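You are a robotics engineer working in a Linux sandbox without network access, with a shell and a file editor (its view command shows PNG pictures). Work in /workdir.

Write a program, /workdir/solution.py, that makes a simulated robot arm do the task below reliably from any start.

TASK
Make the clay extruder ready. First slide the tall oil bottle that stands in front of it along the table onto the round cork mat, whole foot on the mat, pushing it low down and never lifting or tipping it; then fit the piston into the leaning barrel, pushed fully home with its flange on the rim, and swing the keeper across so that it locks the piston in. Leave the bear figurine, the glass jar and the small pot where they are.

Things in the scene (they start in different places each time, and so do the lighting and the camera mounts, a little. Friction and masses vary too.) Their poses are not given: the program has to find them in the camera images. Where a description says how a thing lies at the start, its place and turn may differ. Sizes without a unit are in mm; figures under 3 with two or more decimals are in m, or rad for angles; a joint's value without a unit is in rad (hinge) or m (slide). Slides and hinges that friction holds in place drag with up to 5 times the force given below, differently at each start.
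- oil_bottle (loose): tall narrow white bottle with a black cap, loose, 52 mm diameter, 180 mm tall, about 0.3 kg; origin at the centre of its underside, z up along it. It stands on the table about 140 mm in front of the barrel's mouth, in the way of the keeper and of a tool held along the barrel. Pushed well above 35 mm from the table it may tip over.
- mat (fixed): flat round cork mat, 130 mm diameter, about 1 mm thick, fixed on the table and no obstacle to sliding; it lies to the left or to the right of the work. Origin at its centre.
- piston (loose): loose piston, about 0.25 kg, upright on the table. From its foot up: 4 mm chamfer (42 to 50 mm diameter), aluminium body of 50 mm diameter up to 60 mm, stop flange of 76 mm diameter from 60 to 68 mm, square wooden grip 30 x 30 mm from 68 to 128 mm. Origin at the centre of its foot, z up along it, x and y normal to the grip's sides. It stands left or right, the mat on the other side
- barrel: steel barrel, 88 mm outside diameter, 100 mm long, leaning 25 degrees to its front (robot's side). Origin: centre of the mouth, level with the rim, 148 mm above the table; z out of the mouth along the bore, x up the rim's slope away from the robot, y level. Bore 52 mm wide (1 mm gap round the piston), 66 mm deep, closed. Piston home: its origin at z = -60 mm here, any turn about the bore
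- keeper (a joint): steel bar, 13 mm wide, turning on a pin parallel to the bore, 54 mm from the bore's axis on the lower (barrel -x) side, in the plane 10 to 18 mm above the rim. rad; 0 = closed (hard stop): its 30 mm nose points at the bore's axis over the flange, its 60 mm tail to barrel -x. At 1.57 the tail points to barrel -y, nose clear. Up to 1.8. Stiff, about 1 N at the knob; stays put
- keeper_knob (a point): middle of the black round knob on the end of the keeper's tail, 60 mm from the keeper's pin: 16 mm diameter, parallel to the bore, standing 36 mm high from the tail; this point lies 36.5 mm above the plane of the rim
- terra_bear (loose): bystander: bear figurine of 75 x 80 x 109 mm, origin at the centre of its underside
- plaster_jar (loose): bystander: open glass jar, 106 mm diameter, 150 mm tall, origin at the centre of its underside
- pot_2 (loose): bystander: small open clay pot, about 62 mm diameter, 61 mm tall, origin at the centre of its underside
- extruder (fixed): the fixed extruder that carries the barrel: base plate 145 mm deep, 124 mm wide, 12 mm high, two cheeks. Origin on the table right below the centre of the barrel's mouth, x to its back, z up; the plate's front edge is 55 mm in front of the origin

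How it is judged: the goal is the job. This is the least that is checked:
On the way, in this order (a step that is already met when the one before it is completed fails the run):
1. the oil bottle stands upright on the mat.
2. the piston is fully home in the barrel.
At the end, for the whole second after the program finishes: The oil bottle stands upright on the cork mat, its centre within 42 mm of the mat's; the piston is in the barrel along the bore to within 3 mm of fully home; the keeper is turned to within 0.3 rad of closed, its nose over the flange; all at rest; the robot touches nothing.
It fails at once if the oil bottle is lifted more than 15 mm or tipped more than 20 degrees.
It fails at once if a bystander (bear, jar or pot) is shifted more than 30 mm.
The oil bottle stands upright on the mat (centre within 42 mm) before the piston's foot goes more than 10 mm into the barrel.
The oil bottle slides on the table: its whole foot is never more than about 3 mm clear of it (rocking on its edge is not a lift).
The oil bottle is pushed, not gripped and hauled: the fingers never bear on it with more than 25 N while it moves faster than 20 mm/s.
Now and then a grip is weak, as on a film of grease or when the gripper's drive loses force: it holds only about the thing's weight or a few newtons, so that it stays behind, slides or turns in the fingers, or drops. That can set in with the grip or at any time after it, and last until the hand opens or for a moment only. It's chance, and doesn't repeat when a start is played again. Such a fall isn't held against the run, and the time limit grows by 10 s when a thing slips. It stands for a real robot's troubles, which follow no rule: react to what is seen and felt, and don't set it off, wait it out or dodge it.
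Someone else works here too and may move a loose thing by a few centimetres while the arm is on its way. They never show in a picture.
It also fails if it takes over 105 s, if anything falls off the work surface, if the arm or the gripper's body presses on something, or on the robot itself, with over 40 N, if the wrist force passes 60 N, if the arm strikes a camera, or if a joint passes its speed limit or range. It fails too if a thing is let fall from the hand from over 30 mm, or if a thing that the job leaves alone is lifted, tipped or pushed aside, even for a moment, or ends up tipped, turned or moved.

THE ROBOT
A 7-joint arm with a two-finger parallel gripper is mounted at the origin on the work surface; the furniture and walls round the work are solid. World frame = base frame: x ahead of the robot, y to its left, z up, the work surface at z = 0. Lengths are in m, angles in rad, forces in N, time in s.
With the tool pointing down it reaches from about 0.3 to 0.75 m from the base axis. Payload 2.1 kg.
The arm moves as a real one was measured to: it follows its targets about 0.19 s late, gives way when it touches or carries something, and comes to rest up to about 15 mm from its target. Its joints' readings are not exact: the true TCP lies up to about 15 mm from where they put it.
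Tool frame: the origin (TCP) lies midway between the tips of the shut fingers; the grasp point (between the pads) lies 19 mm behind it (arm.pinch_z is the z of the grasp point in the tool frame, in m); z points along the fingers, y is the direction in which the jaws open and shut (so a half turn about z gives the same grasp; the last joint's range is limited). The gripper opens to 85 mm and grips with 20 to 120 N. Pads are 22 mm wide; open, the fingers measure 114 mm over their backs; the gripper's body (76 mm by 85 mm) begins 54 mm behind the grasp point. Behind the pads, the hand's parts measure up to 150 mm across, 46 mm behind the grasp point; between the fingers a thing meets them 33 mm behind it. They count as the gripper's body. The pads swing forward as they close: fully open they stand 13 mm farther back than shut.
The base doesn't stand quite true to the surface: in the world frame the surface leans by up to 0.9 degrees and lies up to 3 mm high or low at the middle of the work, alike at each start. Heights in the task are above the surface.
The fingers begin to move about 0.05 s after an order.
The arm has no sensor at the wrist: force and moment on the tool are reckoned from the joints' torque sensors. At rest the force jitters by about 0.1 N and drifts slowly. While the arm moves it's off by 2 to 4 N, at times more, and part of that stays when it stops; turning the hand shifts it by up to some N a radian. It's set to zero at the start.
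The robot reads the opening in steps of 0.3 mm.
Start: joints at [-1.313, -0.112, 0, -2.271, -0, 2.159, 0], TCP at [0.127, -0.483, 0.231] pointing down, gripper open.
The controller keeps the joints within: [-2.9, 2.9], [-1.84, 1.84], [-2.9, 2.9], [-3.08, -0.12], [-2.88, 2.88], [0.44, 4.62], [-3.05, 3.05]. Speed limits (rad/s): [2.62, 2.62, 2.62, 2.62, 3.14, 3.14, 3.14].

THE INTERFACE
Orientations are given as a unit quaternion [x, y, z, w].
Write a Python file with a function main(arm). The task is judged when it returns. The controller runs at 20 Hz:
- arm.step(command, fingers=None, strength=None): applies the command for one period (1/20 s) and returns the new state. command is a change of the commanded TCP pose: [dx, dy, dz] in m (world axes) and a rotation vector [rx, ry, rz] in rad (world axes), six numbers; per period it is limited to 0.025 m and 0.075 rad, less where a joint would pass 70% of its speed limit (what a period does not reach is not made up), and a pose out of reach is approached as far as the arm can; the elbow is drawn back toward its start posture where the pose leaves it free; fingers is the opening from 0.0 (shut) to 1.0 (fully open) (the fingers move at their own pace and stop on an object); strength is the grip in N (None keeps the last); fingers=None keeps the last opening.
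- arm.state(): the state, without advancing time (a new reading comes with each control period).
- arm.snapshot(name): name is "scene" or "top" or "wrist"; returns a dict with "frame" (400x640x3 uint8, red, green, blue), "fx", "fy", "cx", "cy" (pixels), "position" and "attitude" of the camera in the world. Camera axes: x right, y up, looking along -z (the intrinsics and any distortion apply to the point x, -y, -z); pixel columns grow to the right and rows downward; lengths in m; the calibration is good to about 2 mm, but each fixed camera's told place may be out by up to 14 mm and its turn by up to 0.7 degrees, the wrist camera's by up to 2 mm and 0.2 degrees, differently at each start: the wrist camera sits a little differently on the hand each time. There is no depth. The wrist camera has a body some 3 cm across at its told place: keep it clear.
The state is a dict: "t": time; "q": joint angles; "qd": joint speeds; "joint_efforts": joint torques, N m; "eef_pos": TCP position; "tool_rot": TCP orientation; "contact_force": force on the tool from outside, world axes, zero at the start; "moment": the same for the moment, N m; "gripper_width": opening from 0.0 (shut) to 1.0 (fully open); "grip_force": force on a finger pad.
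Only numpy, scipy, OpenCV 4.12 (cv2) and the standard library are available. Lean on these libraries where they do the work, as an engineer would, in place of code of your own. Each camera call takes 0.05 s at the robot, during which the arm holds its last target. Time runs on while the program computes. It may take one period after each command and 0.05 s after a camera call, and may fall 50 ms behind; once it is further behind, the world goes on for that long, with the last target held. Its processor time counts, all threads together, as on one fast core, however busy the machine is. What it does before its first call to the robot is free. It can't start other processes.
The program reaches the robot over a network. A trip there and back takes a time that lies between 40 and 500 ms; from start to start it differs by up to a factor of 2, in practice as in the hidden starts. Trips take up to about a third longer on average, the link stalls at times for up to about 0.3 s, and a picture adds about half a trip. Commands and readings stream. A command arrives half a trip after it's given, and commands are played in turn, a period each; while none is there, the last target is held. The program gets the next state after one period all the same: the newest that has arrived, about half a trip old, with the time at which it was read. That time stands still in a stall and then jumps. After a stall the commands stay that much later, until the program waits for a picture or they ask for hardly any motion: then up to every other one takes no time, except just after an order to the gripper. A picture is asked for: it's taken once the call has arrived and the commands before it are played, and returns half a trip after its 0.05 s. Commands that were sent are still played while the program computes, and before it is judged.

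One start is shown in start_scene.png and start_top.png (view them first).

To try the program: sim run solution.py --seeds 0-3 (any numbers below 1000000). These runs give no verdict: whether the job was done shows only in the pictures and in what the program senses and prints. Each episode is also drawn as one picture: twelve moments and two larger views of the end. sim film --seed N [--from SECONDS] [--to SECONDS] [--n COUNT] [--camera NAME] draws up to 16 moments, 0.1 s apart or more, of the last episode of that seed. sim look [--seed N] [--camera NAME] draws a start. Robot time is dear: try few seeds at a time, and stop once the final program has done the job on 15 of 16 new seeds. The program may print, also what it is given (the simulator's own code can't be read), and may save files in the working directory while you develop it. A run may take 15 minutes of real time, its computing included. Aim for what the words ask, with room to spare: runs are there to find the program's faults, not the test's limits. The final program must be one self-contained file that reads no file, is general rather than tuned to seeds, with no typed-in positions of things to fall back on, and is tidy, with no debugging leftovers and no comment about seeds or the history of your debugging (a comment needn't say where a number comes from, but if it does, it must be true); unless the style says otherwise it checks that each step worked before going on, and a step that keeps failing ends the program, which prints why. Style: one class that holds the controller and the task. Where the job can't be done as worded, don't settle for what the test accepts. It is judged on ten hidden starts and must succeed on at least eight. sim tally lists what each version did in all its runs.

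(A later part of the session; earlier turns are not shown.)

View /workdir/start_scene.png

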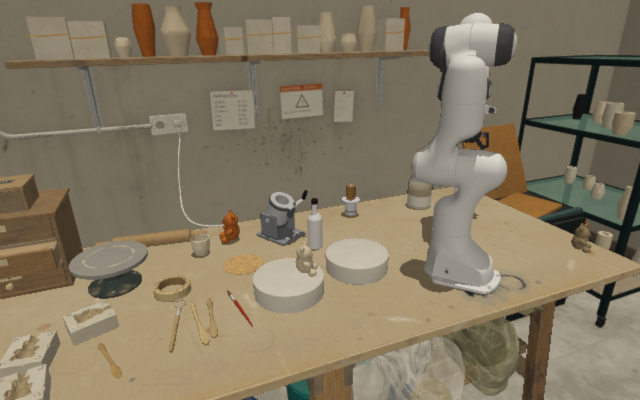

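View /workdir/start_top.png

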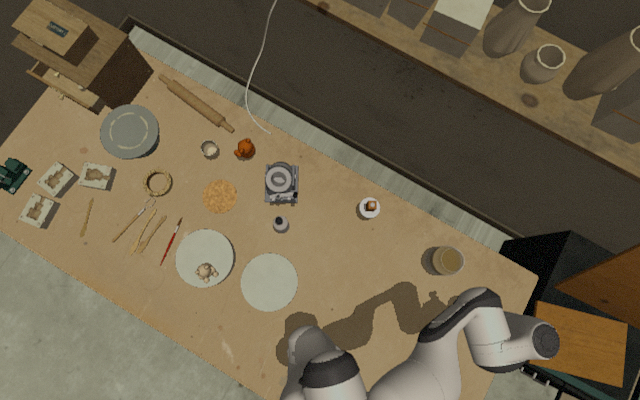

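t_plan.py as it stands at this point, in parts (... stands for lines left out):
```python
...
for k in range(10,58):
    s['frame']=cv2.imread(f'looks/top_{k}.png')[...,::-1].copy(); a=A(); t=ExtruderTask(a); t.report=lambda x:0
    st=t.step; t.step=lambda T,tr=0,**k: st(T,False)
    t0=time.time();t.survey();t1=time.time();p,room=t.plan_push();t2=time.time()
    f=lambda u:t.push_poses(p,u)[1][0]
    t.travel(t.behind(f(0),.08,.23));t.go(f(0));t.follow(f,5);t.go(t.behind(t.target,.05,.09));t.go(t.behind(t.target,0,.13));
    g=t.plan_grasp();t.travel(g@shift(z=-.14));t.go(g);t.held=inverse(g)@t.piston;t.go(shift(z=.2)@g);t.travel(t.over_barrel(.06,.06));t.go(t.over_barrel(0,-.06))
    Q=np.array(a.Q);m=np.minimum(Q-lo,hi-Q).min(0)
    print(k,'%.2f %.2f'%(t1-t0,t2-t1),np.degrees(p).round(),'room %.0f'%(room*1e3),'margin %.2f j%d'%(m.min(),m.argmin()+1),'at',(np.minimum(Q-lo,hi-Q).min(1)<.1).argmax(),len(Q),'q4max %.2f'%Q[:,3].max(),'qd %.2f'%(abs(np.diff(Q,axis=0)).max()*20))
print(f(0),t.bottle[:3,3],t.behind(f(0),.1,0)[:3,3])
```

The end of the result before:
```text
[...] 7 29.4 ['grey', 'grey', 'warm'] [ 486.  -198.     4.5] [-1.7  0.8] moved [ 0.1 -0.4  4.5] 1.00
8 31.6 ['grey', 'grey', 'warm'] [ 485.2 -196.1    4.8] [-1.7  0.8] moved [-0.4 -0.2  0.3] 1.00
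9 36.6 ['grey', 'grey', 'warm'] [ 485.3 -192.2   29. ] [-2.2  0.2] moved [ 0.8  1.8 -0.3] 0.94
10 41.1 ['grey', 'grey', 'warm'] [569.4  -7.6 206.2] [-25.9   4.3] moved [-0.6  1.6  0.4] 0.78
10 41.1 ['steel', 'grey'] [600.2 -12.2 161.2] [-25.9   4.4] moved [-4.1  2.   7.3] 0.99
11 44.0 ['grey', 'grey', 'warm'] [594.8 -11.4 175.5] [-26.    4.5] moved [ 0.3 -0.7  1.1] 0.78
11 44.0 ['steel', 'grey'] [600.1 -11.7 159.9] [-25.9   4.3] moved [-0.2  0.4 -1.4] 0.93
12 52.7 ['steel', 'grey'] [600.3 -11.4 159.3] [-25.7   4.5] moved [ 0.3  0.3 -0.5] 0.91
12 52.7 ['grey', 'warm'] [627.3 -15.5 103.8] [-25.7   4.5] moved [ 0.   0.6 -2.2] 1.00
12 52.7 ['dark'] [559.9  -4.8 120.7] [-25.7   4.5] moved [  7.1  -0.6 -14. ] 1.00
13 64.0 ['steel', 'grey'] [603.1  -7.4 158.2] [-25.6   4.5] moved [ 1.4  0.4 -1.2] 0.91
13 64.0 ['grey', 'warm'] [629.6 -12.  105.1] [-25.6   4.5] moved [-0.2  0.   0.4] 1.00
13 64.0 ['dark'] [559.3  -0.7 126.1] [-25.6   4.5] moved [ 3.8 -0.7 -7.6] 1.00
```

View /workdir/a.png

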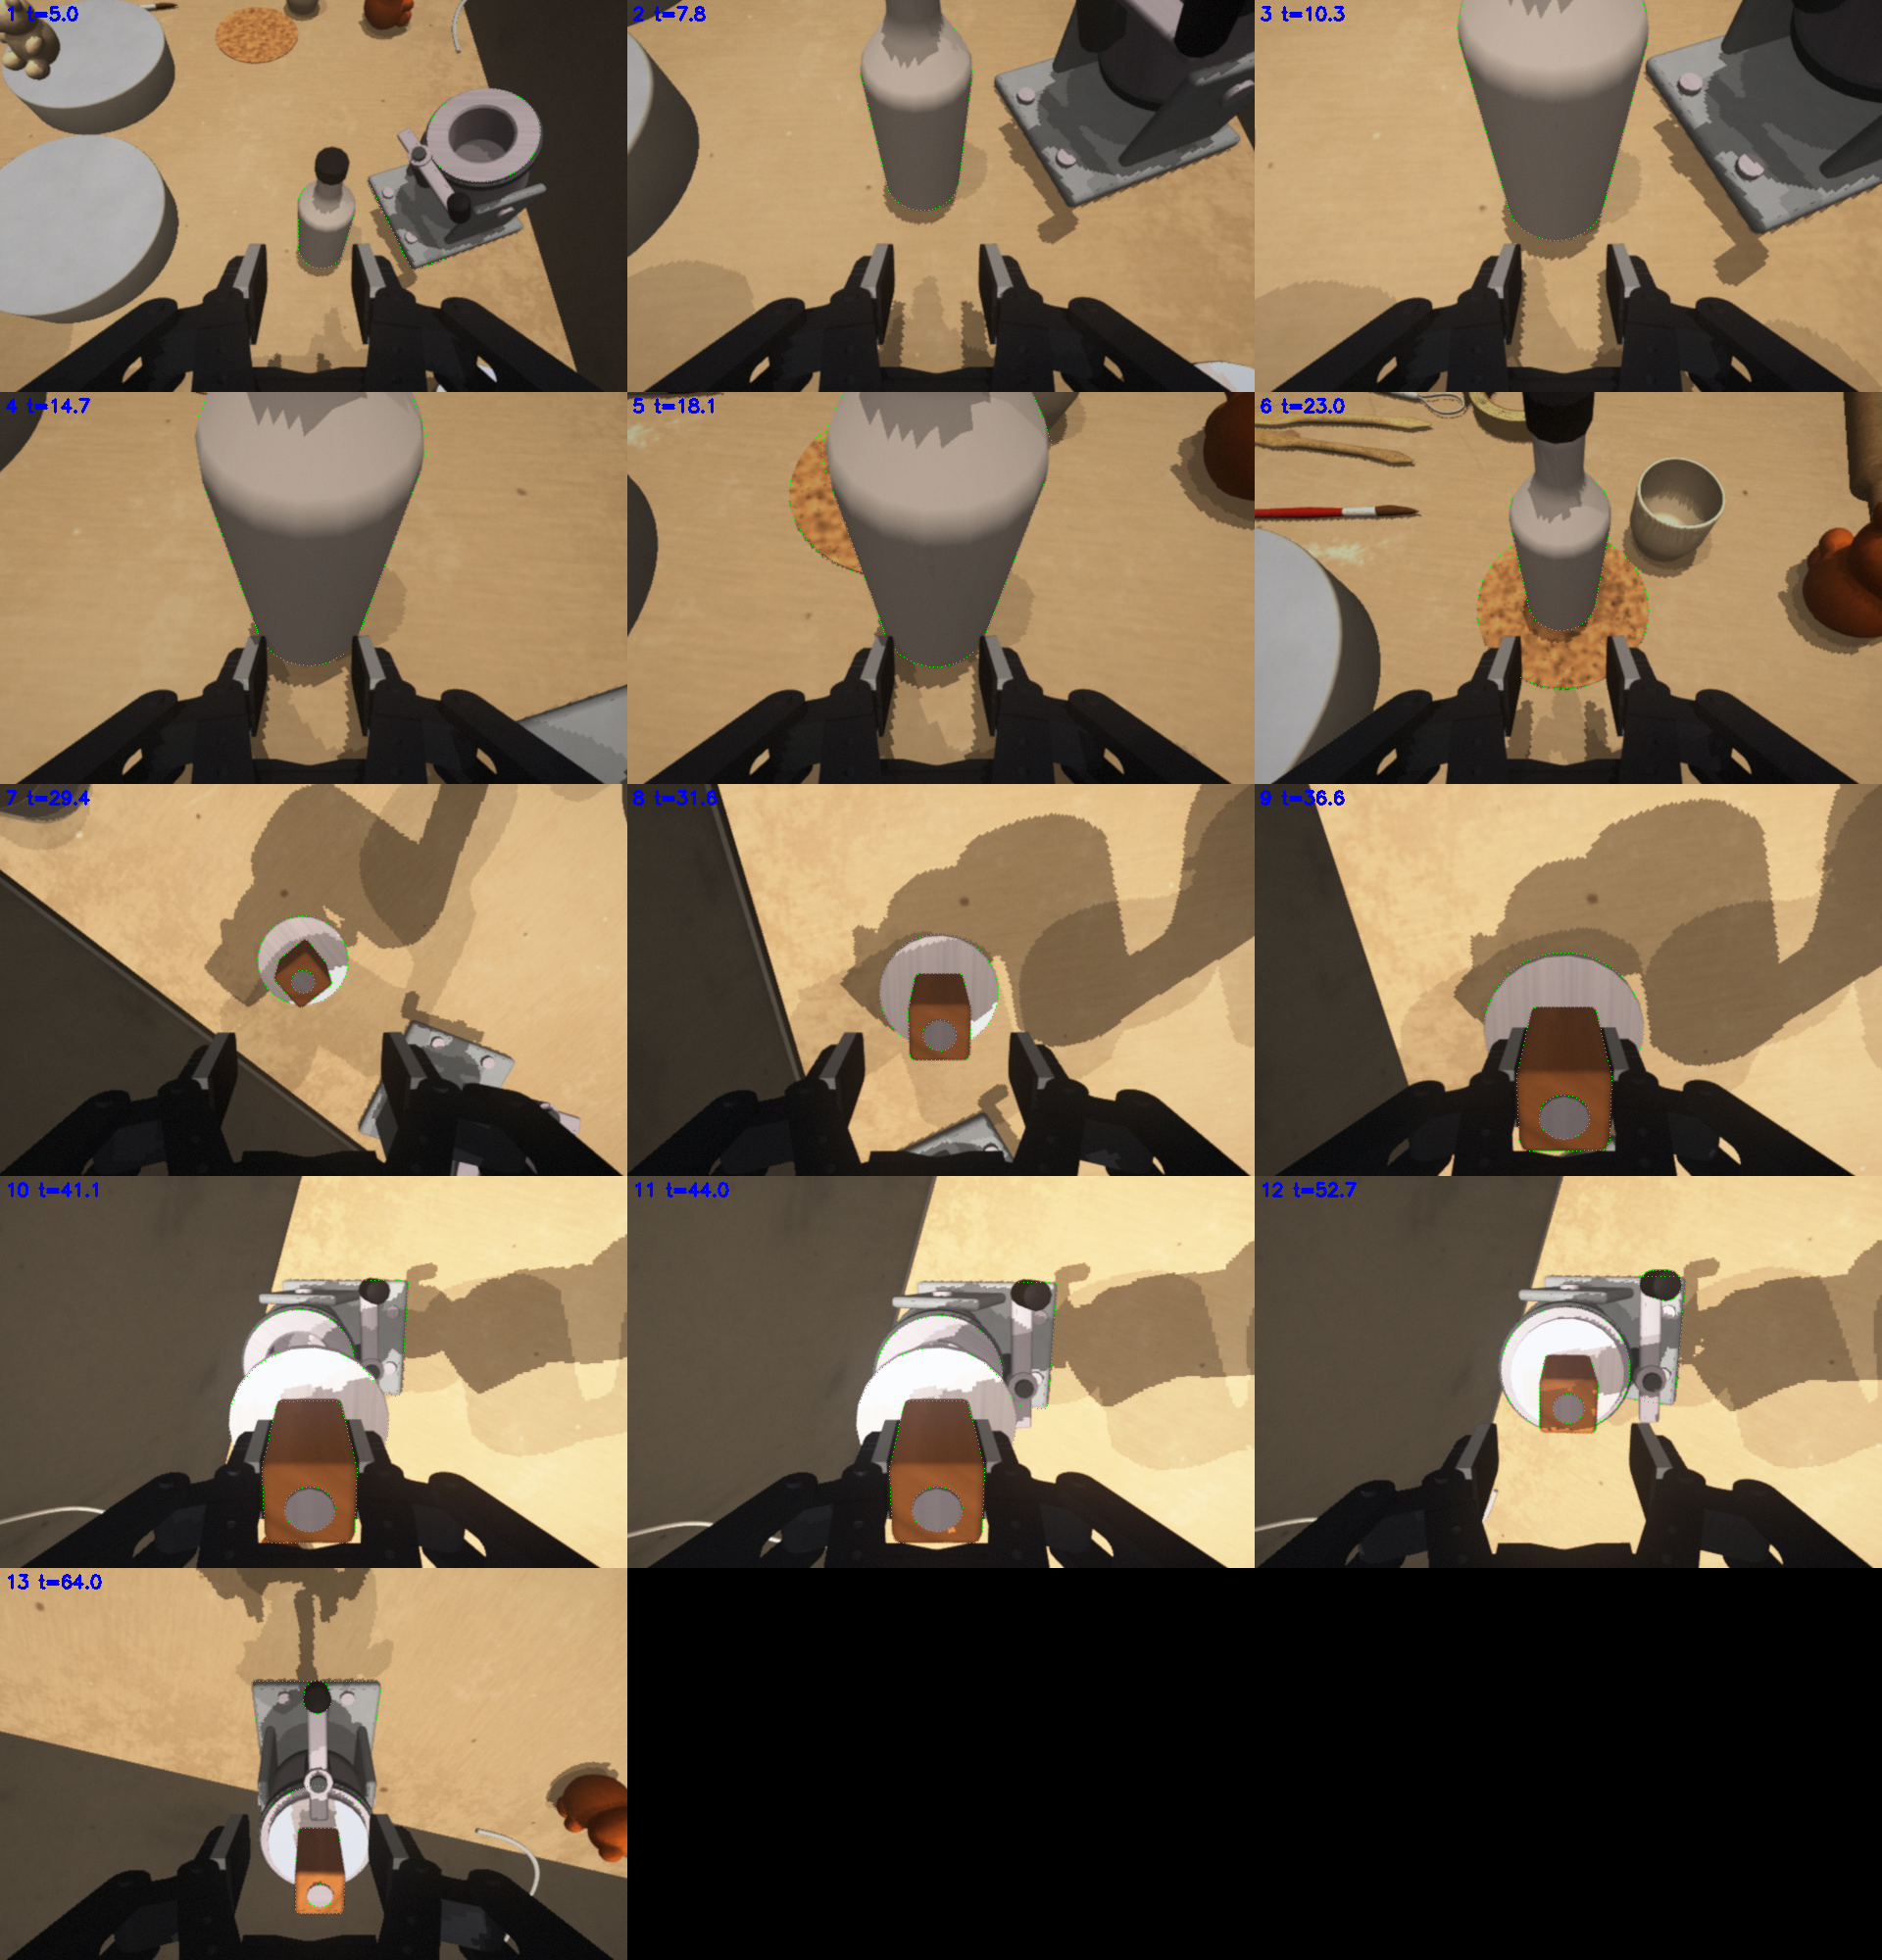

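```bash
cd /workdir; python3 - <<'E'
s=open('solution.py').read()
def rep(a,b):
    global s
    assert a in s,a
    s=s.replace(a,b)
def between(a,b,new):
    global s
    i=s.index(a);j=s.index(b,i);s=s[:i]+new+s[j:]

rep("BOTTLE = [(","""FALLEN_PISTON = [("grey", cylinder(0.025, 0.003, 0.060), [FLANGE]),
                 ("grey", FLANGE, [GRIP, cylinder(0.025, 0, 0.060)]),
                 ("warm", GRIP, [FLANGE])]
BOTTLE = [(""")
rep("PIN = shift","FALLEN = shift(z=0.0234) @ turn(\"y\", np.radians(77))  # the piston lying on the edges of its foot and its flange\nPIN = shift")
rep("""def cylinder(""",'''def azimuth(T):
    return np.arctan2(T[1, 3], T[0, 3])


def twist(T):
    """How far a pose of the hand is turned from having its camera toward the base."""
    return heading(turn("z", -azimuth(T)) @ T)


def cylinder(''')
between("        def split(T):","        start = split(self.target)",'''        def split(T):
            lean = difference(turn("z", -azimuth(T)) @ T, turn("z", twist(T)) @ DOWN)[3:]
            return np.r_[azimuth(T), twist(T), norm(T[:2, 3]), T[2, 3], lean]

        def path(u):
            swing, spin, radius, z, *lean = start + u * change
            z += max(TRAVEL_HEIGHT - z, 0) * min(1, 5 * u, 5 - 5 * u)
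            return turn("z", swing) @ pose((radius, 0, z), lean) @ turn("z", spin) @ DOWN

''')
between("    def see_held_piston","    def see_keeper",'''    def see_fallen_piston(self, shot, reach):
        covers = self.own_hand()
        T = self.search(shot, self.piston, FALLEN_PISTON, reach, covers)
        T = T @ turn("z", self.best_turn(shot, T, FALLEN_PISTON[2:], np.radians(np.arange(-45, 45, 8)), covers))
        T, share = self.fit(shot, T, FALLEN_PISTON, [0.01, 0.01, 0.01, 0.05, 0.05, 0.2], covers, (14, 8, 5, 3, 2))
        if share > 0.55:
            self.piston = T
        return share > 0.55

    def see_held_piston(self, shot):
        """Update the piston's pose in the hand, where it may have slid or turned; returns whether it is there."""
        if not self.holding:
            return False
        hand = self.hand
        expected, pivot = hand @ self.held, hand @ shift(z=self.arm.pinch_z)
        slides = np.array([hand[:3, :3] @ (x, 0, z) for x in np.arange(-0.006, 0.007, 0.002)
                           for z in np.arange(-0.008, 0.036, 0.002)])
        turned = [pivot @ turn("y", a) @ inverse(pivot) @ expected for a in np.radians(np.arange(-18, 19, 3))]
        scores = np.array([self.contrast(shot, guess, PISTON, slides) for guess in turned])
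        i, j = np.unravel_index(np.argmax(scores), scores.shape)
        T = pose(slides[j]) @ turned[i]
        model = [("grey", FLANGE, [GRIP, *(apply(inverse(T), s) for s in self.own_hand())]), *PISTON[1:]]
        T, share = self.fit(shot, T, model, [0.01, 0.01, 0.01, 0.05, 0.05, 0.05], widths=(8, 4, 2))
        if share < 0.5:
            return False
        # The turn about the jaws' axis is seen poorly from here, so a small change of it isn't believed.
        pitch = difference(T, expected)[3:] @ hand[:3, 1]
        if abs(pitch) < np.radians(2.5):
            T = pivot @ turn("y", -pitch) @ inverse(pivot) @ T
            T, _ = self.fit(shot, T, model, [0.01, 0.01, 0.01, 0, 0, 0], widths=(3, 2))
        self.held = inverse(hand) @ T
        return True

''')
rep('''    @staticmethod
    def peak(''','''    @staticmethod
    def patch(layer, yaw, xs, ys):
        """The layer's mean over a rectangle, turned by `yaw`, at each cell; `ys` is mirrored to both sides."""
        x, y = np.tensordot(turn("z", -yaw)[:2, :2], np.mgrid[-52:53, -52:53] * CELL, 1)
        kernel = np.float32((x >= xs[0]) & (x <= xs[1]) & (abs(y) >= ys[0]) & (abs(y) <= ys[1]))
        return cv2.filter2D(layer, -1, kernel / kernel.sum())

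    @staticmethod
    def peak(''')
between("    def piston_score","    def survey",'''    def standing_piston_score(self, shot, grey, wood):
        flange = self.from_above(shot, grey, 0.066)
        return np.minimum(self.ring(flange, 0.026, 0.037) - self.ring(flange, 0.041, 0.050),
                          1.5 * self.ring(self.from_above(shot, wood, 0.11), 0, 0.018))

    def search_table_for_piston(self):
        """Find a piston that got away, in the top picture; returns whether it stands."""
        self.travel(turn("z", -1.0) @ shift(0.38, 0, 0.3) @ DOWN, 0.4)
        self.hold(0.4)
        shot = self.look("top")
        grey, _, wood = self.colours(shot)
        standing = self.standing_piston_score(shot, grey, wood)
        grey, wood = self.from_above(shot, grey, 0.035), self.from_above(shot, wood, 0.05)
        yaws = np.radians(np.arange(0, 360, 12))
        lying = [np.minimum(self.patch(grey, yaw, (0.003, 0.062), (0, 0.024)) - self.patch(wood, yaw, (0, 0.05), (0, 0.024)),
                            self.patch(wood, yaw, (0.075, 0.122), (0, 0.013)) - self.patch(wood, yaw, (0.07, 0.125), (0.026, 0.04)))
                 for yaw in yaws]
        best = np.argmax(np.max(lying, axis=(1, 2)))
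        stands = standing.max() > min(0.6, lying[best].max())
        place = self.peak(standing if stands else lying[best], 0.4, "piston") + self.offset
        self.piston = pose(place) if stands else pose(place, (0, 0, yaws[best])) @ FALLEN
        self.report(f"the piston {'stands' if stands else 'lies'} at {place[:2].round(3)}")
        return stands

''')
rep('''self.piston = pose(self.peak(self.piston_score(shot, grey, wood), 0.35, "piston"))''','''self.piston = pose(self.peak(self.standing_piston_score(shot, grey, wood), 0.35, "piston"))''')
between("    def obstacles(","    # ---------------------------------------------------------------- the bottle",'''    def obstacles(self):
        """Points on the extruder and on the clutter."""
        plate = list(itertools.product(np.linspace(-0.055, 0.09, 15), np.linspace(-0.062, 0.062, 13), [0.012]))
        extruder = [apply(inverse(MOUTH), plate), cylinder(0.046, *np.linspace(-0.1, 0, 8), count=24),
                    apply(inverse(MOUTH), [(x, y, 0.11) for x in np.linspace(0, 0.09, 7) for y in (-0.06, 0.06)]),
                    apply(PIN, cylinder(0.01, -0.03, 0, 0.02, count=8))]
        for angle in (1.45, 1.8):
            extruder.append(apply(PIN @ turn("z", angle) @ KNOB, cylinder(0.008, 0.01, 0.03, 0.055, count=8)))
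        return np.vstack([self.clutter, apply(self.barrel, np.vstack(extruder))])

    @staticmethod
    def room(obstacles, hands):
        """The least distance of the hand, at any of the poses, from a tree of points."""
        spheres = np.array([apply(hand, HAND[:, :3]) for hand in hands])
        return (obstacles.query(spheres, distance_upper_bound=0.15)[0] - HAND[:, 3]).min()

''')
between("    def plan_push","    def push_along",'''    def plan_push(self):
        """The plainest posture that keeps well clear of everything, and its room from fixed things and the piston."""
        fixed = cKDTree(self.obstacles())
        piston = cKDTree(apply(self.piston, np.vstack([FLANGE, cylinder(0.02, 0.09, 0.11, 0.128, count=16)])))

        def rooms(posture):
            places, hands = self.push_poses(posture, np.linspace(0, 1, 20))
            hands = [self.behind(hands[0], *stage) for stage in APPROACH] + list(hands)
            if max(abs(twist(hand)) for hand in hands[::2]) > WRIST_RANGE:
                return -1.0, -1.0
            bottle_room = fixed.query(places + (0, 0, 0.012))[0].min() - 0.026
            return min(self.room(fixed, hands), bottle_room), self.room(piston, hands)

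        def cost(posture):
            effort = np.square(posture - np.radians((0, 0, 0, 0, 43))) @ (0.010, 0.030, 0.020, 0.100, 0.100)
            to_fixed, to_piston = rooms(posture)
            return effort - min(to_fixed, 0.032) - 0.3 * min(to_piston, 0.06) - min(to_piston, to_fixed, 0.02)

        guesses = np.radians(list(itertools.product((-24, -12, 0, 12), (0, 12, 22), (0, -15), (0, 8), (43, 38))))
        guess = min(guesses, key=cost)
        bounds = np.radians([(-32, 28), (-10, 25), (-20, 15), (-8, 13), (36, 48)])
        options = dict(maxfev=120, initial_simplex=np.vstack([guess, guess - 0.08 * np.eye(5)]))
        posture = minimize(cost, guess, method="Nelder-Mead", bounds=bounds, options=options).x
        return posture, *rooms(posture)

    def get_behind_bottle(self):
        """Look the place over and come down behind the bottle; returns the posture, or None if that failed."""
        def stage(back, up):
            return self.behind(self.push_poses(posture, 0)[1][0], back, up)

        posture, _, to_piston = self.plan_push()
        self.travel(stage(*APPROACH[0]))
        self.settle(0.008)
        shot, before = self.look(), self.barrel[:3, 3]
        if self.offset is None:
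            if not self.see_barrel(shot, 0.05):
                self.report("the barrel isn't seen")
                return None
            self.offset = (self.barrel[:3, 3] - before) * (1, 1, 0)
            self.mat, self.clutter = self.mat + self.offset, self.clutter + self.offset
            self.bottle, self.piston = pose(self.offset) @ self.bottle, pose(self.offset) @ self.piston
        if not self.see_bottle(shot, 0.07):
            self.report("the bottle isn't seen")
            return None
        if to_piston < 0.065:
            # The hand will pass close to the piston, and someone may have moved that.
            self.go(shift(*self.piston[:2, 3], 0.25) @ turn("z", heading(self.target)) @ DOWN, 0.25)
            self.settle(0.012)
            self.see_standing_piston(self.look(), 0.06)
        posture, *rooms = self.plan_push()
        self.report(f"room for the push: {rooms[0] * 1000:.0f} mm, and {min(rooms[1], 0.1) * 1000:.0f} mm to the piston")
        if min(rooms) < 0:
            raise RuntimeError("there is no room for the hand behind the bottle")

        self.go(stage(0.08, 0.19))
        for (back, up), speed in zip(APPROACH[1:], (0.2, 0.1)):
            before = self.bottle[:2, 3]
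            self.go(stage(back, up), speed)
            self.settle()
            if not self.see_bottle(self.look(), 0.06) or norm(self.bottle[:2, 3] - before) > 0.012:
                self.report("the bottle has been moved")
                self.go(self.behind(self.target, 0, 0.2))
                return None
        return posture

    def push_bottle(self):
        """Cradle the bottle's back, low down, between the two fingertips and push it onto the mat."""
        self.order_fingers(FORK)
        posture = self.get_behind_bottle()
        if posture is None:
            return False
        pushed = self.move(self.push_poses(posture, 0)[1][0], 0.03, limit=15) and self.push_along(posture)
        self.go(self.behind(self.target, 0.015, 0.002), 0.06)
        self.go(self.behind(self.target, 0.035, 0.09))
        self.settle(0.01)
        shot = self.look()
        seen = self.see_bottle(shot, 0.05) and pushed and self.see_mat(shot)
        miss = norm(self.mat[:2] - self.bottle[:2, 3])
        self.go(self.behind(self.target, 0, 0.13), 0.3)
        self.report(f"the bottle stands {miss * 1000:.0f} mm from the middle of the mat")
        return seen and miss < 0.028

''')
rep("TRAVEL_HEIGHT = 0.26\n","TRAVEL_HEIGHT = 0.26\nWRIST_RANGE = np.radians(150)  # of the twist\n")
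rep('''friction and sag
''','''friction and sag
        self.barrel = self.bottle = self.piston = None  # poses in the world
        self.mat = self.clutter = None  # points in the world
        self.offset = None  # from where the top camera puts things to where the hand finds them
        self.held = None  # the piston in the tool frame
        self.keeper = None  # its angle
        self.piston_place = None  # where the piston stood
        self.piston_lost = False
''')
between("    def plan_grasp","def main(",'''    def plan_grasp(self):
        """The grasp that suits the wrist, across whichever pair of sides leaves the fingers more room."""
        obstacles = cKDTree(self.obstacles()[:, :2])

        def merit(grasp):
            strain = abs(twist(grasp) - np.pi / 4)
            room = obstacles.query(apply(grasp, [(0, -0.07, 0), (0, 0.07, 0)])[:, :2])[0].min()
            return min(room, 0.04) - 0.003 * strain - (strain > np.pi / 2)

        return max(self.grasps(), key=merit)

    def look_down_on(self, point):
        above = shift(*point[:2], 0.23)
        self.travel(above @ turn("z", azimuth(above) + 0.6) @ DOWN)
        self.settle(0.01)
        return self.look()

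    def find_piston(self):
        """Bring the hand over the standing piston and measure it; returns whether it was seen."""
        if self.piston_place is None:
            self.piston_place = self.piston[:3, 3].copy()
        if self.piston_lost and not self.search_table_for_piston() and not self.stand_piston_up():
            return False
        already_there = norm(self.target[:2, 3] - self.piston[:2, 3]) < 0.03 and self.target[2, 2] < -0.98
        shot = self.look() if already_there else self.look_down_on(self.piston[:3, 3])
        for _ in range(4):
            before = self.piston
            self.piston_lost = not self.see_standing_piston(shot, 0.07)
            if self.piston_lost:
                self.report("the piston isn't standing where it was")
                self.go(shift(z=max(0.23 - self.target[2, 3], 0)) @ self.target)
                break
            moved = difference(self.piston, before)
            if already_there and norm(moved[:3]) < 0.01 and norm(moved[3:]) < 0.1:
                return True
            self.go(self.plan_grasp() @ shift(z=-0.062))
            self.settle()
            shot, already_there = self.look(), True
        return False

    def pick_piston(self):
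        """Grasp the standing piston and lift it a little; returns whether it came along."""
        grasp = min(self.grasps(), key=lambda g: norm(difference(g, self.target)[3:]))
        if self.move(grasp, 0.07, limit=12):
            self.settle(0.0025, 1.5)
            self.work_fingers(0, GRIP_FORCE)
            self.held = gripped = inverse(self.hand) @ self.piston
            self.go(shift(z=0.03) @ grasp, 0.08)
            self.settle(0.01)
            if self.see_held_piston(self.look()):
                slip = difference(self.held, gripped)
                self.report(f"DBG held {slip.round(4)} {self.held[:3,3].round(4)} {self.state['grip_force']:.1f}")
                if slip[2] < 0.005 and norm(slip[3:5]) < 0.08 and self.state["grip_force"] > GRIP_FORCE / 3:
                    return True
                self.move(self.piston @ inverse(self.held), 0.06, limit=10)
                self.settle(0.003, 0.8)
        self.report("the grasp did not hold")
        self.work_fingers(0.06)
        self.go(grasp @ shift(z=-0.07))
        self.settle()
        return False

    def stand_piston_up(self):
        """Take the fallen piston by its grip, aslant, and set it on its foot where it stood before."""
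        bottle = apply(self.bottle, cylinder(0.026, *np.linspace(0.02, 0.18, 7), count=12))
        obstacles = cKDTree(np.vstack([self.obstacles(), bottle]))

        def merit(hand):
            wrist = apply(hand, (0, 0, -0.28))
            awkward = abs(twist(hand)) > WRIST_RANGE or not 0.27 < norm(wrist[:2]) < 0.72
            room = self.room(obstacles, [hand, hand @ shift(z=-0.05)])
            return min(room, 0.025) - 0.003 * abs(twist(hand)) - awkward

        def plan():
            axis = self.piston[:3, 2]
            middle = pose(apply(self.piston, (0, 0, GRASP_HEIGHT)), (0, 0, np.arctan2(axis[1], axis[0])))
            options = [middle @ turn("y", lean) @ turn("z", flip) @ shift(z=self.arm.pinch_z) @ DOWN
                       for lean in np.radians((30, 18, 6)) for flip in (0, np.pi)]
            return max(options, key=lambda hand: merit(hand) + 0.02 * hand[2, 2])

        if not self.see_fallen_piston(self.look_down_on(apply(self.piston, (0, 0, 0.065))), 0.05):
            self.report("the fallen piston isn't seen")
            return False
        grasp = plan()
        if merit(grasp) < -0.008:
            raise RuntimeError("the piston lies where the hand can't get at it")
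        self.travel(shift(z=0.16) @ grasp)
        self.go(grasp @ shift(z=-0.06))
        self.settle()
        before = self.piston
        if self.see_fallen_piston(self.look(), 0.02):
            grasp = pose(apply(self.piston, (0, 0, GRASP_HEIGHT)) - apply(before, (0, 0, GRASP_HEIGHT))) @ grasp
        if self.move(grasp, 0.07, limit=12):
            self.settle(0.003, 1.2)
            self.work_fingers(0, GRIP_FORCE)
            self.held = inverse(self.hand) @ self.piston
        self.go(shift(z=0.2) @ self.target, 0.25)
        if not 0.026 < self.opening < 0.045:
            self.report("the fallen piston did not come along")
            self.work_fingers(0.06)
            return False

        place = shift(*self.piston_place[:2], self.bottle[2, 3])
        setdown = max((place @ turn("z", yaw) @ inverse(self.held) for yaw in np.radians(np.arange(0, 360, 15))),
                      key=lambda hand: merit(hand) - 0.003 * abs(twist(hand) - twist(self.target)))
        self.travel(shift(z=0.18) @ setdown)
        self.go(shift(z=0.02) @ setdown)
        self.move(shift(z=-0.012) @ setdown, 0.035, limit=9)
        self.hold(0.5)
        self.move(self.hand, trimming=False)
        self.work_fingers(0.06)
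        self.go(self.target @ shift(z=-0.06))
        self.go(shift(z=0.1) @ self.target)
        self.piston = place
        return True

    def over_barrel(self, z):
        """The hand's pose that puts the piston's foot at z on the bore's axis, jaws up and down the slope."""
        spin = np.pi / 2 - heading(inverse(self.held))
        return self.barrel @ shift(z=z) @ turn("z", spin) @ inverse(self.held)

    def foot(self):
        """Where the held piston's foot is in the barrel's frame."""
        return (inverse(self.barrel) @ self.hand @ self.held)[:3, 3]

    def see_piston_and_barrel(self, reach):
        shot = self.look()
        ok = (self.see_held_piston(shot)
                and self.see_barrel(shot, reach, [apply(self.hand @ self.held, s) for s in (FLANGE, GRIP)]))
        self.report(f"DBG {ok} held {self.held[:3,3].round(4)} {self.held[:2,2].round(3)} foot {self.foot().round(4)} {self.state['grip_force']:.1f}")
        return ok

    def insert_piston(self):
        """Line the held piston up with the bore and push it home; returns whether it went in."""
        if self.see_piston_and_barrel(0.025):
            self.move(self.over_barrel(0.014), 0.04, limit=14)
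            self.settle(0.002, 1.2)
            if self.see_piston_and_barrel(0.006):
                if norm(self.foot()[:2]) > 0.0025:
                    self.move(self.over_barrel(0.008), 0.02, limit=14)
                    self.settle(0.0015, 1.2)
                if self.move(self.over_barrel(-0.012), 0.025, limit=18):
                    self.move(self.over_barrel(-0.078), 0.04, limit=16, trimming=False)
                    self.hold(0.5)
                self.report(f"DBG in {self.foot().round(4)}")
                if self.foot()[2] < -0.03:
                    return True
        if self.holding:
            self.report("the piston did not go in")
            self.go(self.target @ shift(z=-0.04), 0.08)
            self.go(self.over_barrel(0.05), 0.08)
            self.settle()
        return False

    def fit_piston(self):
        if self.keeper is not None and self.keeper < 1.2:
            self.swing_keeper(1.6)
        self.order_fingers(0.06)
        if not (self.find_piston() and self.pick_piston()):
            return False
        self.go(shift(z=0.17) @ self.target, 0.25)
        if not self.holding:
            self.report("the piston slipped out of the hand")
            return False
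        self.travel(self.over_barrel(0.055))
        self.settle(0.006)
        self.repeat(lambda: not self.holding or self.insert_piston(), 4, "the piston did not go into the bore")
        if not self.holding:
            self.report("the piston slipped out of the hand")
        self.piston, self.piston_lost = self.hand @ self.held, True
        self.move(self.hand, trimming=False)
        self.work_fingers(0.055)
        self.go(self.target @ shift(z=min((inverse(self.barrel) @ self.target)[2, 3] - 0.105, 0)))
        gap = self.inspect()
        if gap is not None and gap > HOME_TOLERANCE:
            self.repeat(self.press_piston, 2, "the piston could not be pressed home")
        return gap is not None

    def press_piston(self):
        """Push a piston that sticks in the bore home with the shut fingers."""
        def at(z):
            return self.barrel @ shift(z=z) @ turn("z", np.pi / 2) @ DOWN

        self.go(at(0.14))
        self.work_fingers(0)
        self.move(at(0.045), 0.04, limit=25, trimming=False)
        self.hold(0.5)
        self.go(at(0.13), 0.1)
        self.work_fingers(0.055)
        gap = self.inspect()
        return gap is not None and gap <= HOME_TOLERANCE

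    def inspect(self):
        """Note the keeper's angle; returns how far the piston is from home, or None if it isn't in the bore."""
        self.settle(0.01)
        shot = self.look()
        home = HOME @ turn("z", heading(inverse(self.barrel) @ self.piston))
        self.see_barrel(shot, 0.008, [apply(self.barrel @ home, s) for s in (FLANGE, GRIP)])
        T, out = self.barrel @ home, np.arange(0, 0.04, 0.003)[:, None] * self.barrel[:3, 2]
        T = pose(out[np.argmax(self.contrast(shot, T, PISTON[1:], out))]) @ T
        T = T @ turn("z", self.best_turn(shot, T, PISTON[2:], np.radians(np.arange(-45, 45, 5)), ()))
        T, share = self.fit(shot, T, PISTON[1:], [0.0001, 0.0001, 0.02, 0, 0, 0.3])
        self.keeper = self.see_keeper(shot, [apply(T, GRIP)])
        self.report(f"DBG inspect {share:.2f} gap {(inverse(self.barrel @ HOME) @ T)[2, 3]*1000:.1f} keeper {self.keeper}")
        return (inverse(self.barrel @ HOME) @ T)[2, 3] if share > 0.6 else None

    # ---------------------------------------------------------------- the keeper

    def swing_keeper(self, end):
        """Take the knob loosely between the pads and lead it round the pin to the angle `end`."""
        def on_knob(angle, z=0.028):
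            return self.barrel @ PIN @ turn("z", angle) @ KNOB @ shift(z=z) @ DOWN

        start = self.keeper
        self.order_fingers(0.046)
        self.go(on_knob(start, 0.085))
        self.settle(0.005, 0.8)
        if self.move(on_knob(start), 0.07, limit=12):
            self.settle(0.004, 0.8)
            self.order_fingers(0.020)
            self.follow(lambda u: on_knob(start + u * (end - start)), abs(end - start) / 0.55, limit=20)
            self.settle(0.003, 0.7)
            self.move(self.hand, trimming=False)
            self.work_fingers(0.05)
            self.keeper = end
        self.go(self.target @ shift(z=-0.07))

    def close_keeper(self):
        if self.keeper is not None:
            self.swing_keeper(-0.13)  # a little past the stop, as the arm and the play round the knob give way
        self.go(self.barrel @ shift(-0.06, 0, 0.11) @ DOWN)
        gap = self.inspect()
        if gap is None:
            raise RuntimeError("the piston isn't seen in the barrel")
        # The nose only passes over a flange that is down on the rim.
        closed = self.keeper is not None and self.keeper < 0.12
        if not closed and gap > 0.002:
            self.press_piston()
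        return closed


''')
rep("GRIP_FORCE = 70\n","GRIP_FORCE = 70\nHOME_TOLERANCE = 0.004  # of the camera's check on the piston's depth\n")
open('solution.py','w').write(s)
s=open('t_plan.py').read()
s=s.replace("p,room=t.plan_push()","p,room,r2=t.plan_push()").replace("'room %.0f'%(room*1e3)","'room %.0f %.0f'%(room*1e3,min(r2,.1)*1e3)").replace("t.over_barrel(.06,.06)","t.over_barrel(.055)").replace("t.over_barrel(0,-.06)","t.over_barrel(-.06)")
s=s.replace("t.travel(t.behind(f(0),.08,.23));","t.travel(t.behind(f(0),.08,.23));r2<.065 and t.go(shift(*t.piston[:2, 3], 0.25) @ turn('z', heading(t.target)) @ DOWN, 0.25);t.go(t.behind(f(0),.08,.19));")
open('t_plan.py','w').write(s)
E
python3 t_plan.py | cut -c1-110
cat > t_fall.py <<'E'
from t_env import *
d=pickle.load(open('data/r_3638.pkl','rb'));a=A();t=ExtruderTask(a);t.travel=lambda *a:0;t.offset=np.array([.026,-.015,0])
a.snapshot=lambda n:dict(d['shots'][8]);t0=time.time();print(t.search_table_for_piston(),time.time()-t0,t.piston)
sh=t.develop(d['shots'][7]);t.state=sh['state'];print(t.see_fallen_piston(sh,.05),t.piston[:3]*100)
E
python3 t_fall.py
```

```text
10 0.23 0.26 [-23. -10.   8.   3.  41.] room 24 60 margin 0.36 j4 at 0 472 q4max -1.24 qd 1.04
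11 0.20 0.26 [-7.  9. 13. -6. 36.] room 26 60 margin 0.24 j4 at 0 417 q4max -1.94 qd 1.31
12 0.21 0.26 [13. 19. 15. -8. 41.] room 32 33 margin 0.50 j4 at 0 427 q4max -1.61 qd 1.16
13 0.21 0.16 [-1.  0.  1. -0. 43.] room 32 100 margin 0.55 j4 at 0 422 q4max -1.80 qd 0.90
14 0.21 0.24 [-19.   6.   2.  -4.  36.] room 31 55 margin 0.33 j4 at 0 463 q4max -1.79 qd 1.13
15 0.21 0.21 [-5.  8.  1. -3. 44.] room 32 100 margin 0.44 j4 at 0 401 q4max -2.03 qd 0.92
16 0.21 0.19 [-14.  11.  -2.  -5.  45.] room 32 61 margin 0.46 j4 at 0 440 q4max -1.99 qd 0.71
17 0.21 0.24 [-17.  -4.   5.  -0.  43.] room 32 82 margin 0.46 j4 at 0 405 q4max -1.33 qd 1.24
18 0.21 0.25 [-30. -10.  12.   3.  41.] room 24 60 margin 0.30 j4 at 0 466 q4max -1.20 qd 1.11
19 0.21 0.20 [-1. 12. -3. -2. 40.] room 32 100 margin 0.29 j4 at 0 402 q4max -2.11 qd 0.80
20 0.22 0.20 [-5.  2.  4. -1. 43.] room 32 62 margin 0.44 j4 at 0 451 q4max -2.06 qd 0.80
21 0.21 0.19 [ 3.  9.  7. -3. 40.] room 32 60 margin 0.38 j4 at 0 436 q4max -2.02 qd 1.09
22 0.22 0.22 [-15.  -5.   1.  -1.  40.] room 32 60 margin 0.36 j4 at 0 418 q4max -1.88 qd 0.81
23 0.22 0.24 [-22.  -2.   5.   1.  41.] room 33 60 margin -1.85 j4 at 72 449 q4max 1.73 qd 20.15
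24 0.21 0.24 [-3.  2. 15.  6. 37.] room 16 16 margin 0.43 j4 at 0 412 q4max -1.86 qd 1.23
25 0.22 0.24 [15. 10.  4. -4. 42.] room 32 60 margin 0.30 j4 at 0 427 q4max -2.01 qd 1.36
26 0.22 0.22 [12. 18. 13. -5. 41.] room 32 60 margin 0.57 j4 at 0 453 q4max -1.45 qd 1.04
27 0.21 0.26 [ 2.  9. 15. -6. 36.] room 24 27 margin 0.39 j4 at 0 456 q4max -1.63 qd 1.01
28 0.23 0.21 [17. 12.  5. -4. 39.] room 32 60 margin 0.26 j4 at 0 428 q4max -2.11 qd 1.22
29 0.20 0.25 [-9.  1.  7. -1. 43.] room 32 67 margin 0.40 j4 at 0 430 q4max -1.39 qd 1.03
30 0.22 0.26 [-24.  -5.   7.   1.  36.] room 32 50 margin 0.38 j4 at 0 459 q4max -1.75 qd 1.13
31 0.21 0.23 [-14.   4.   4.  -4.  40.] room 32 60 margin 0.61 j4 at 0 462 q4max -1.40 qd 1.06
32 0.22 0.21 [-4.  3.  4. -1. 44.] room 32 100 margin 0.57 j4 at 0 406 q4max -2.05 qd 0.87
33 0.21 0.19 [-6.  6.  8. -3. 44.] room 32 98 margin 0.55 j4 at 0 404 q4max -2.15 qd 0.84
34 0.21 0.17 [-12.  -9.  -5.  -0.  45.] room 23 100 margin 0.51 j4 at 0 408 q4max -2.05 qd 0.88
35 0.21 0.20 [-7.  2.  6. -1. 43.] room 32 87 margin 0.53 j4 at 0 421 q4max -1.24 qd 1.17
36 0.21 0.17 [-9.  2. -1. -2. 44.] room 32 100 margin 0.47 j4 at 0 411 q4max -2.19 qd 0.87
37 0.21 0.26 [-13.  10.   6.   3.  36.] room 27 20 margin 0.44 j4 at 0 406 q4max -1.94 qd 1.33
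38 0.21 0.23 [-4.  5.  5. -2. 43.] room 32 87 margin 0.53 j4 at 0 418 q4max -2.07 qd 0.80
39 0.21 0.25 [-11.  -1.  10.  -2.  44.] room 32 100 margin 0.44 j4 at 0 405 q4max -1.30 qd 1.12
40 0.22 0.22 [-12.   1.   7.  -1.  43.] room 32 60 margin 0.45 j4 at 0 455 q4max -1.27 qd 0.99
41 0.21 0.26 [-18.  -1.   1.  -3.  42.] room 26 61 margin 0.39 j4 at 0 476 q4max -1.50 qd 1.11
42 0.21 0.26 [ 7. 10. 15. -6. 37.] room 31 20 margin 0.40 j4 at 0 458 q4max -1.84 qd 1.06
43 0.21 0.19 [-7.  1.  1. -0. 43.] room 32 100 margin 0.69 j4 at 0 410 q4max -2.11 qd 0.84
44 0.21 0.23 [-7.  1.  4. -1. 43.] room 32 65 margin 0.56 j4 at 0 461 q4max -1.30 qd 1.24
45 0.22 0.19 [-13.   2.   1.   1.  43.] room 32 100 margin 0.46 j4 at 0 415 q4max -2.16 qd 0.84
46 0.22 0.21 [-14.   6.   5.  -2.  36.] room 32 27 margin 0.56 j4 at 0 416 q4max -1.68 qd 0.94
47 0.22 0.19 [-6.  3.  5. -2. 43.] room 32 100 margin 0.42 j4 at 0 400 q4max -2.06 qd 0.89
48 0.22 0.22 [-9.  4.  1. -1. 42.] room 32 60 margin 0.47 j4 at 0 437 q4max -1.98 qd 0.87
49 0.22 0.23 [ 1.  8. 10. -2. 45.] room 32 60 margin 0.50 j4 at 0 420 q4max -1.57 qd 1.39
50 0.22 0.22 [-7.  1.  6. -1. 44.] room 32 100 margin 0.50 j4 at 0 427 q4max -1.39 qd 1.19
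51 0.22 0.24 [-29.   1.   6.   3.  36.] room 32 39 margin 0.46 j4 at 0 422 q4max -1.44 qd 0.97
52 0.22 0.26 [-18.   1.   8.  -1.  44.] room 32 90 margin 0.35 j4 at 0 428 q4max -1.59 qd 1.06
53 0.21 0.20 [-12.   2.   2.  -1.  42.] room 32 60 margin 0.61 j4 at 0 444 q4max -2.03 qd 0.92
54 0.22 0.22 [ 1.  7.  7. -2. 44.] room 32 60 margin 0.61 j4 at 0 458 q4max -1.23 qd 1.01
55 0.21 0.24 [-2.  7.  7. -7. 36.] room 16 16 margin 0.51 j4 at 0 422 q4max -1.86 qd 1.44
56 0.21 0.20 [-2. 19.  7. -4. 37.] room 32 60 margin 0.27 j4 at 0 435 q4max -2.11 qd 0.98
57 0.21 0.23 [-3.  4.  4. -2. 44.] room 32 100 margin 0.41 j4 at 0 395 q4max -2.03 qd 0.89
[[-0.22 -0.94  0.25  0.4 ]
 [-0.69  0.33  0.64 -0.04]
 [-0.69 -0.03 -0.72  0.02]
 [ 0.    0.    0.    1.  ]] [ 0.41 -0.02  0.  ] [ 0.37 -0.14  0.02]
  0.4 s  the piston lies at [0.48 0.26]
False 0.87119460105896 [[-0.02  0.99 -0.1   0.48]
 [-0.22 -0.1  -0.97  0.26]
 [-0.97  0.    0.22  0.02]
 [ 0.    0.    0.    1.  ]]
True [[-57.1   82.08  -1.6   47.41]
 [-17.56 -14.12 -97.43  25.14]
 [-80.2  -55.35  22.48   3.57]]
```

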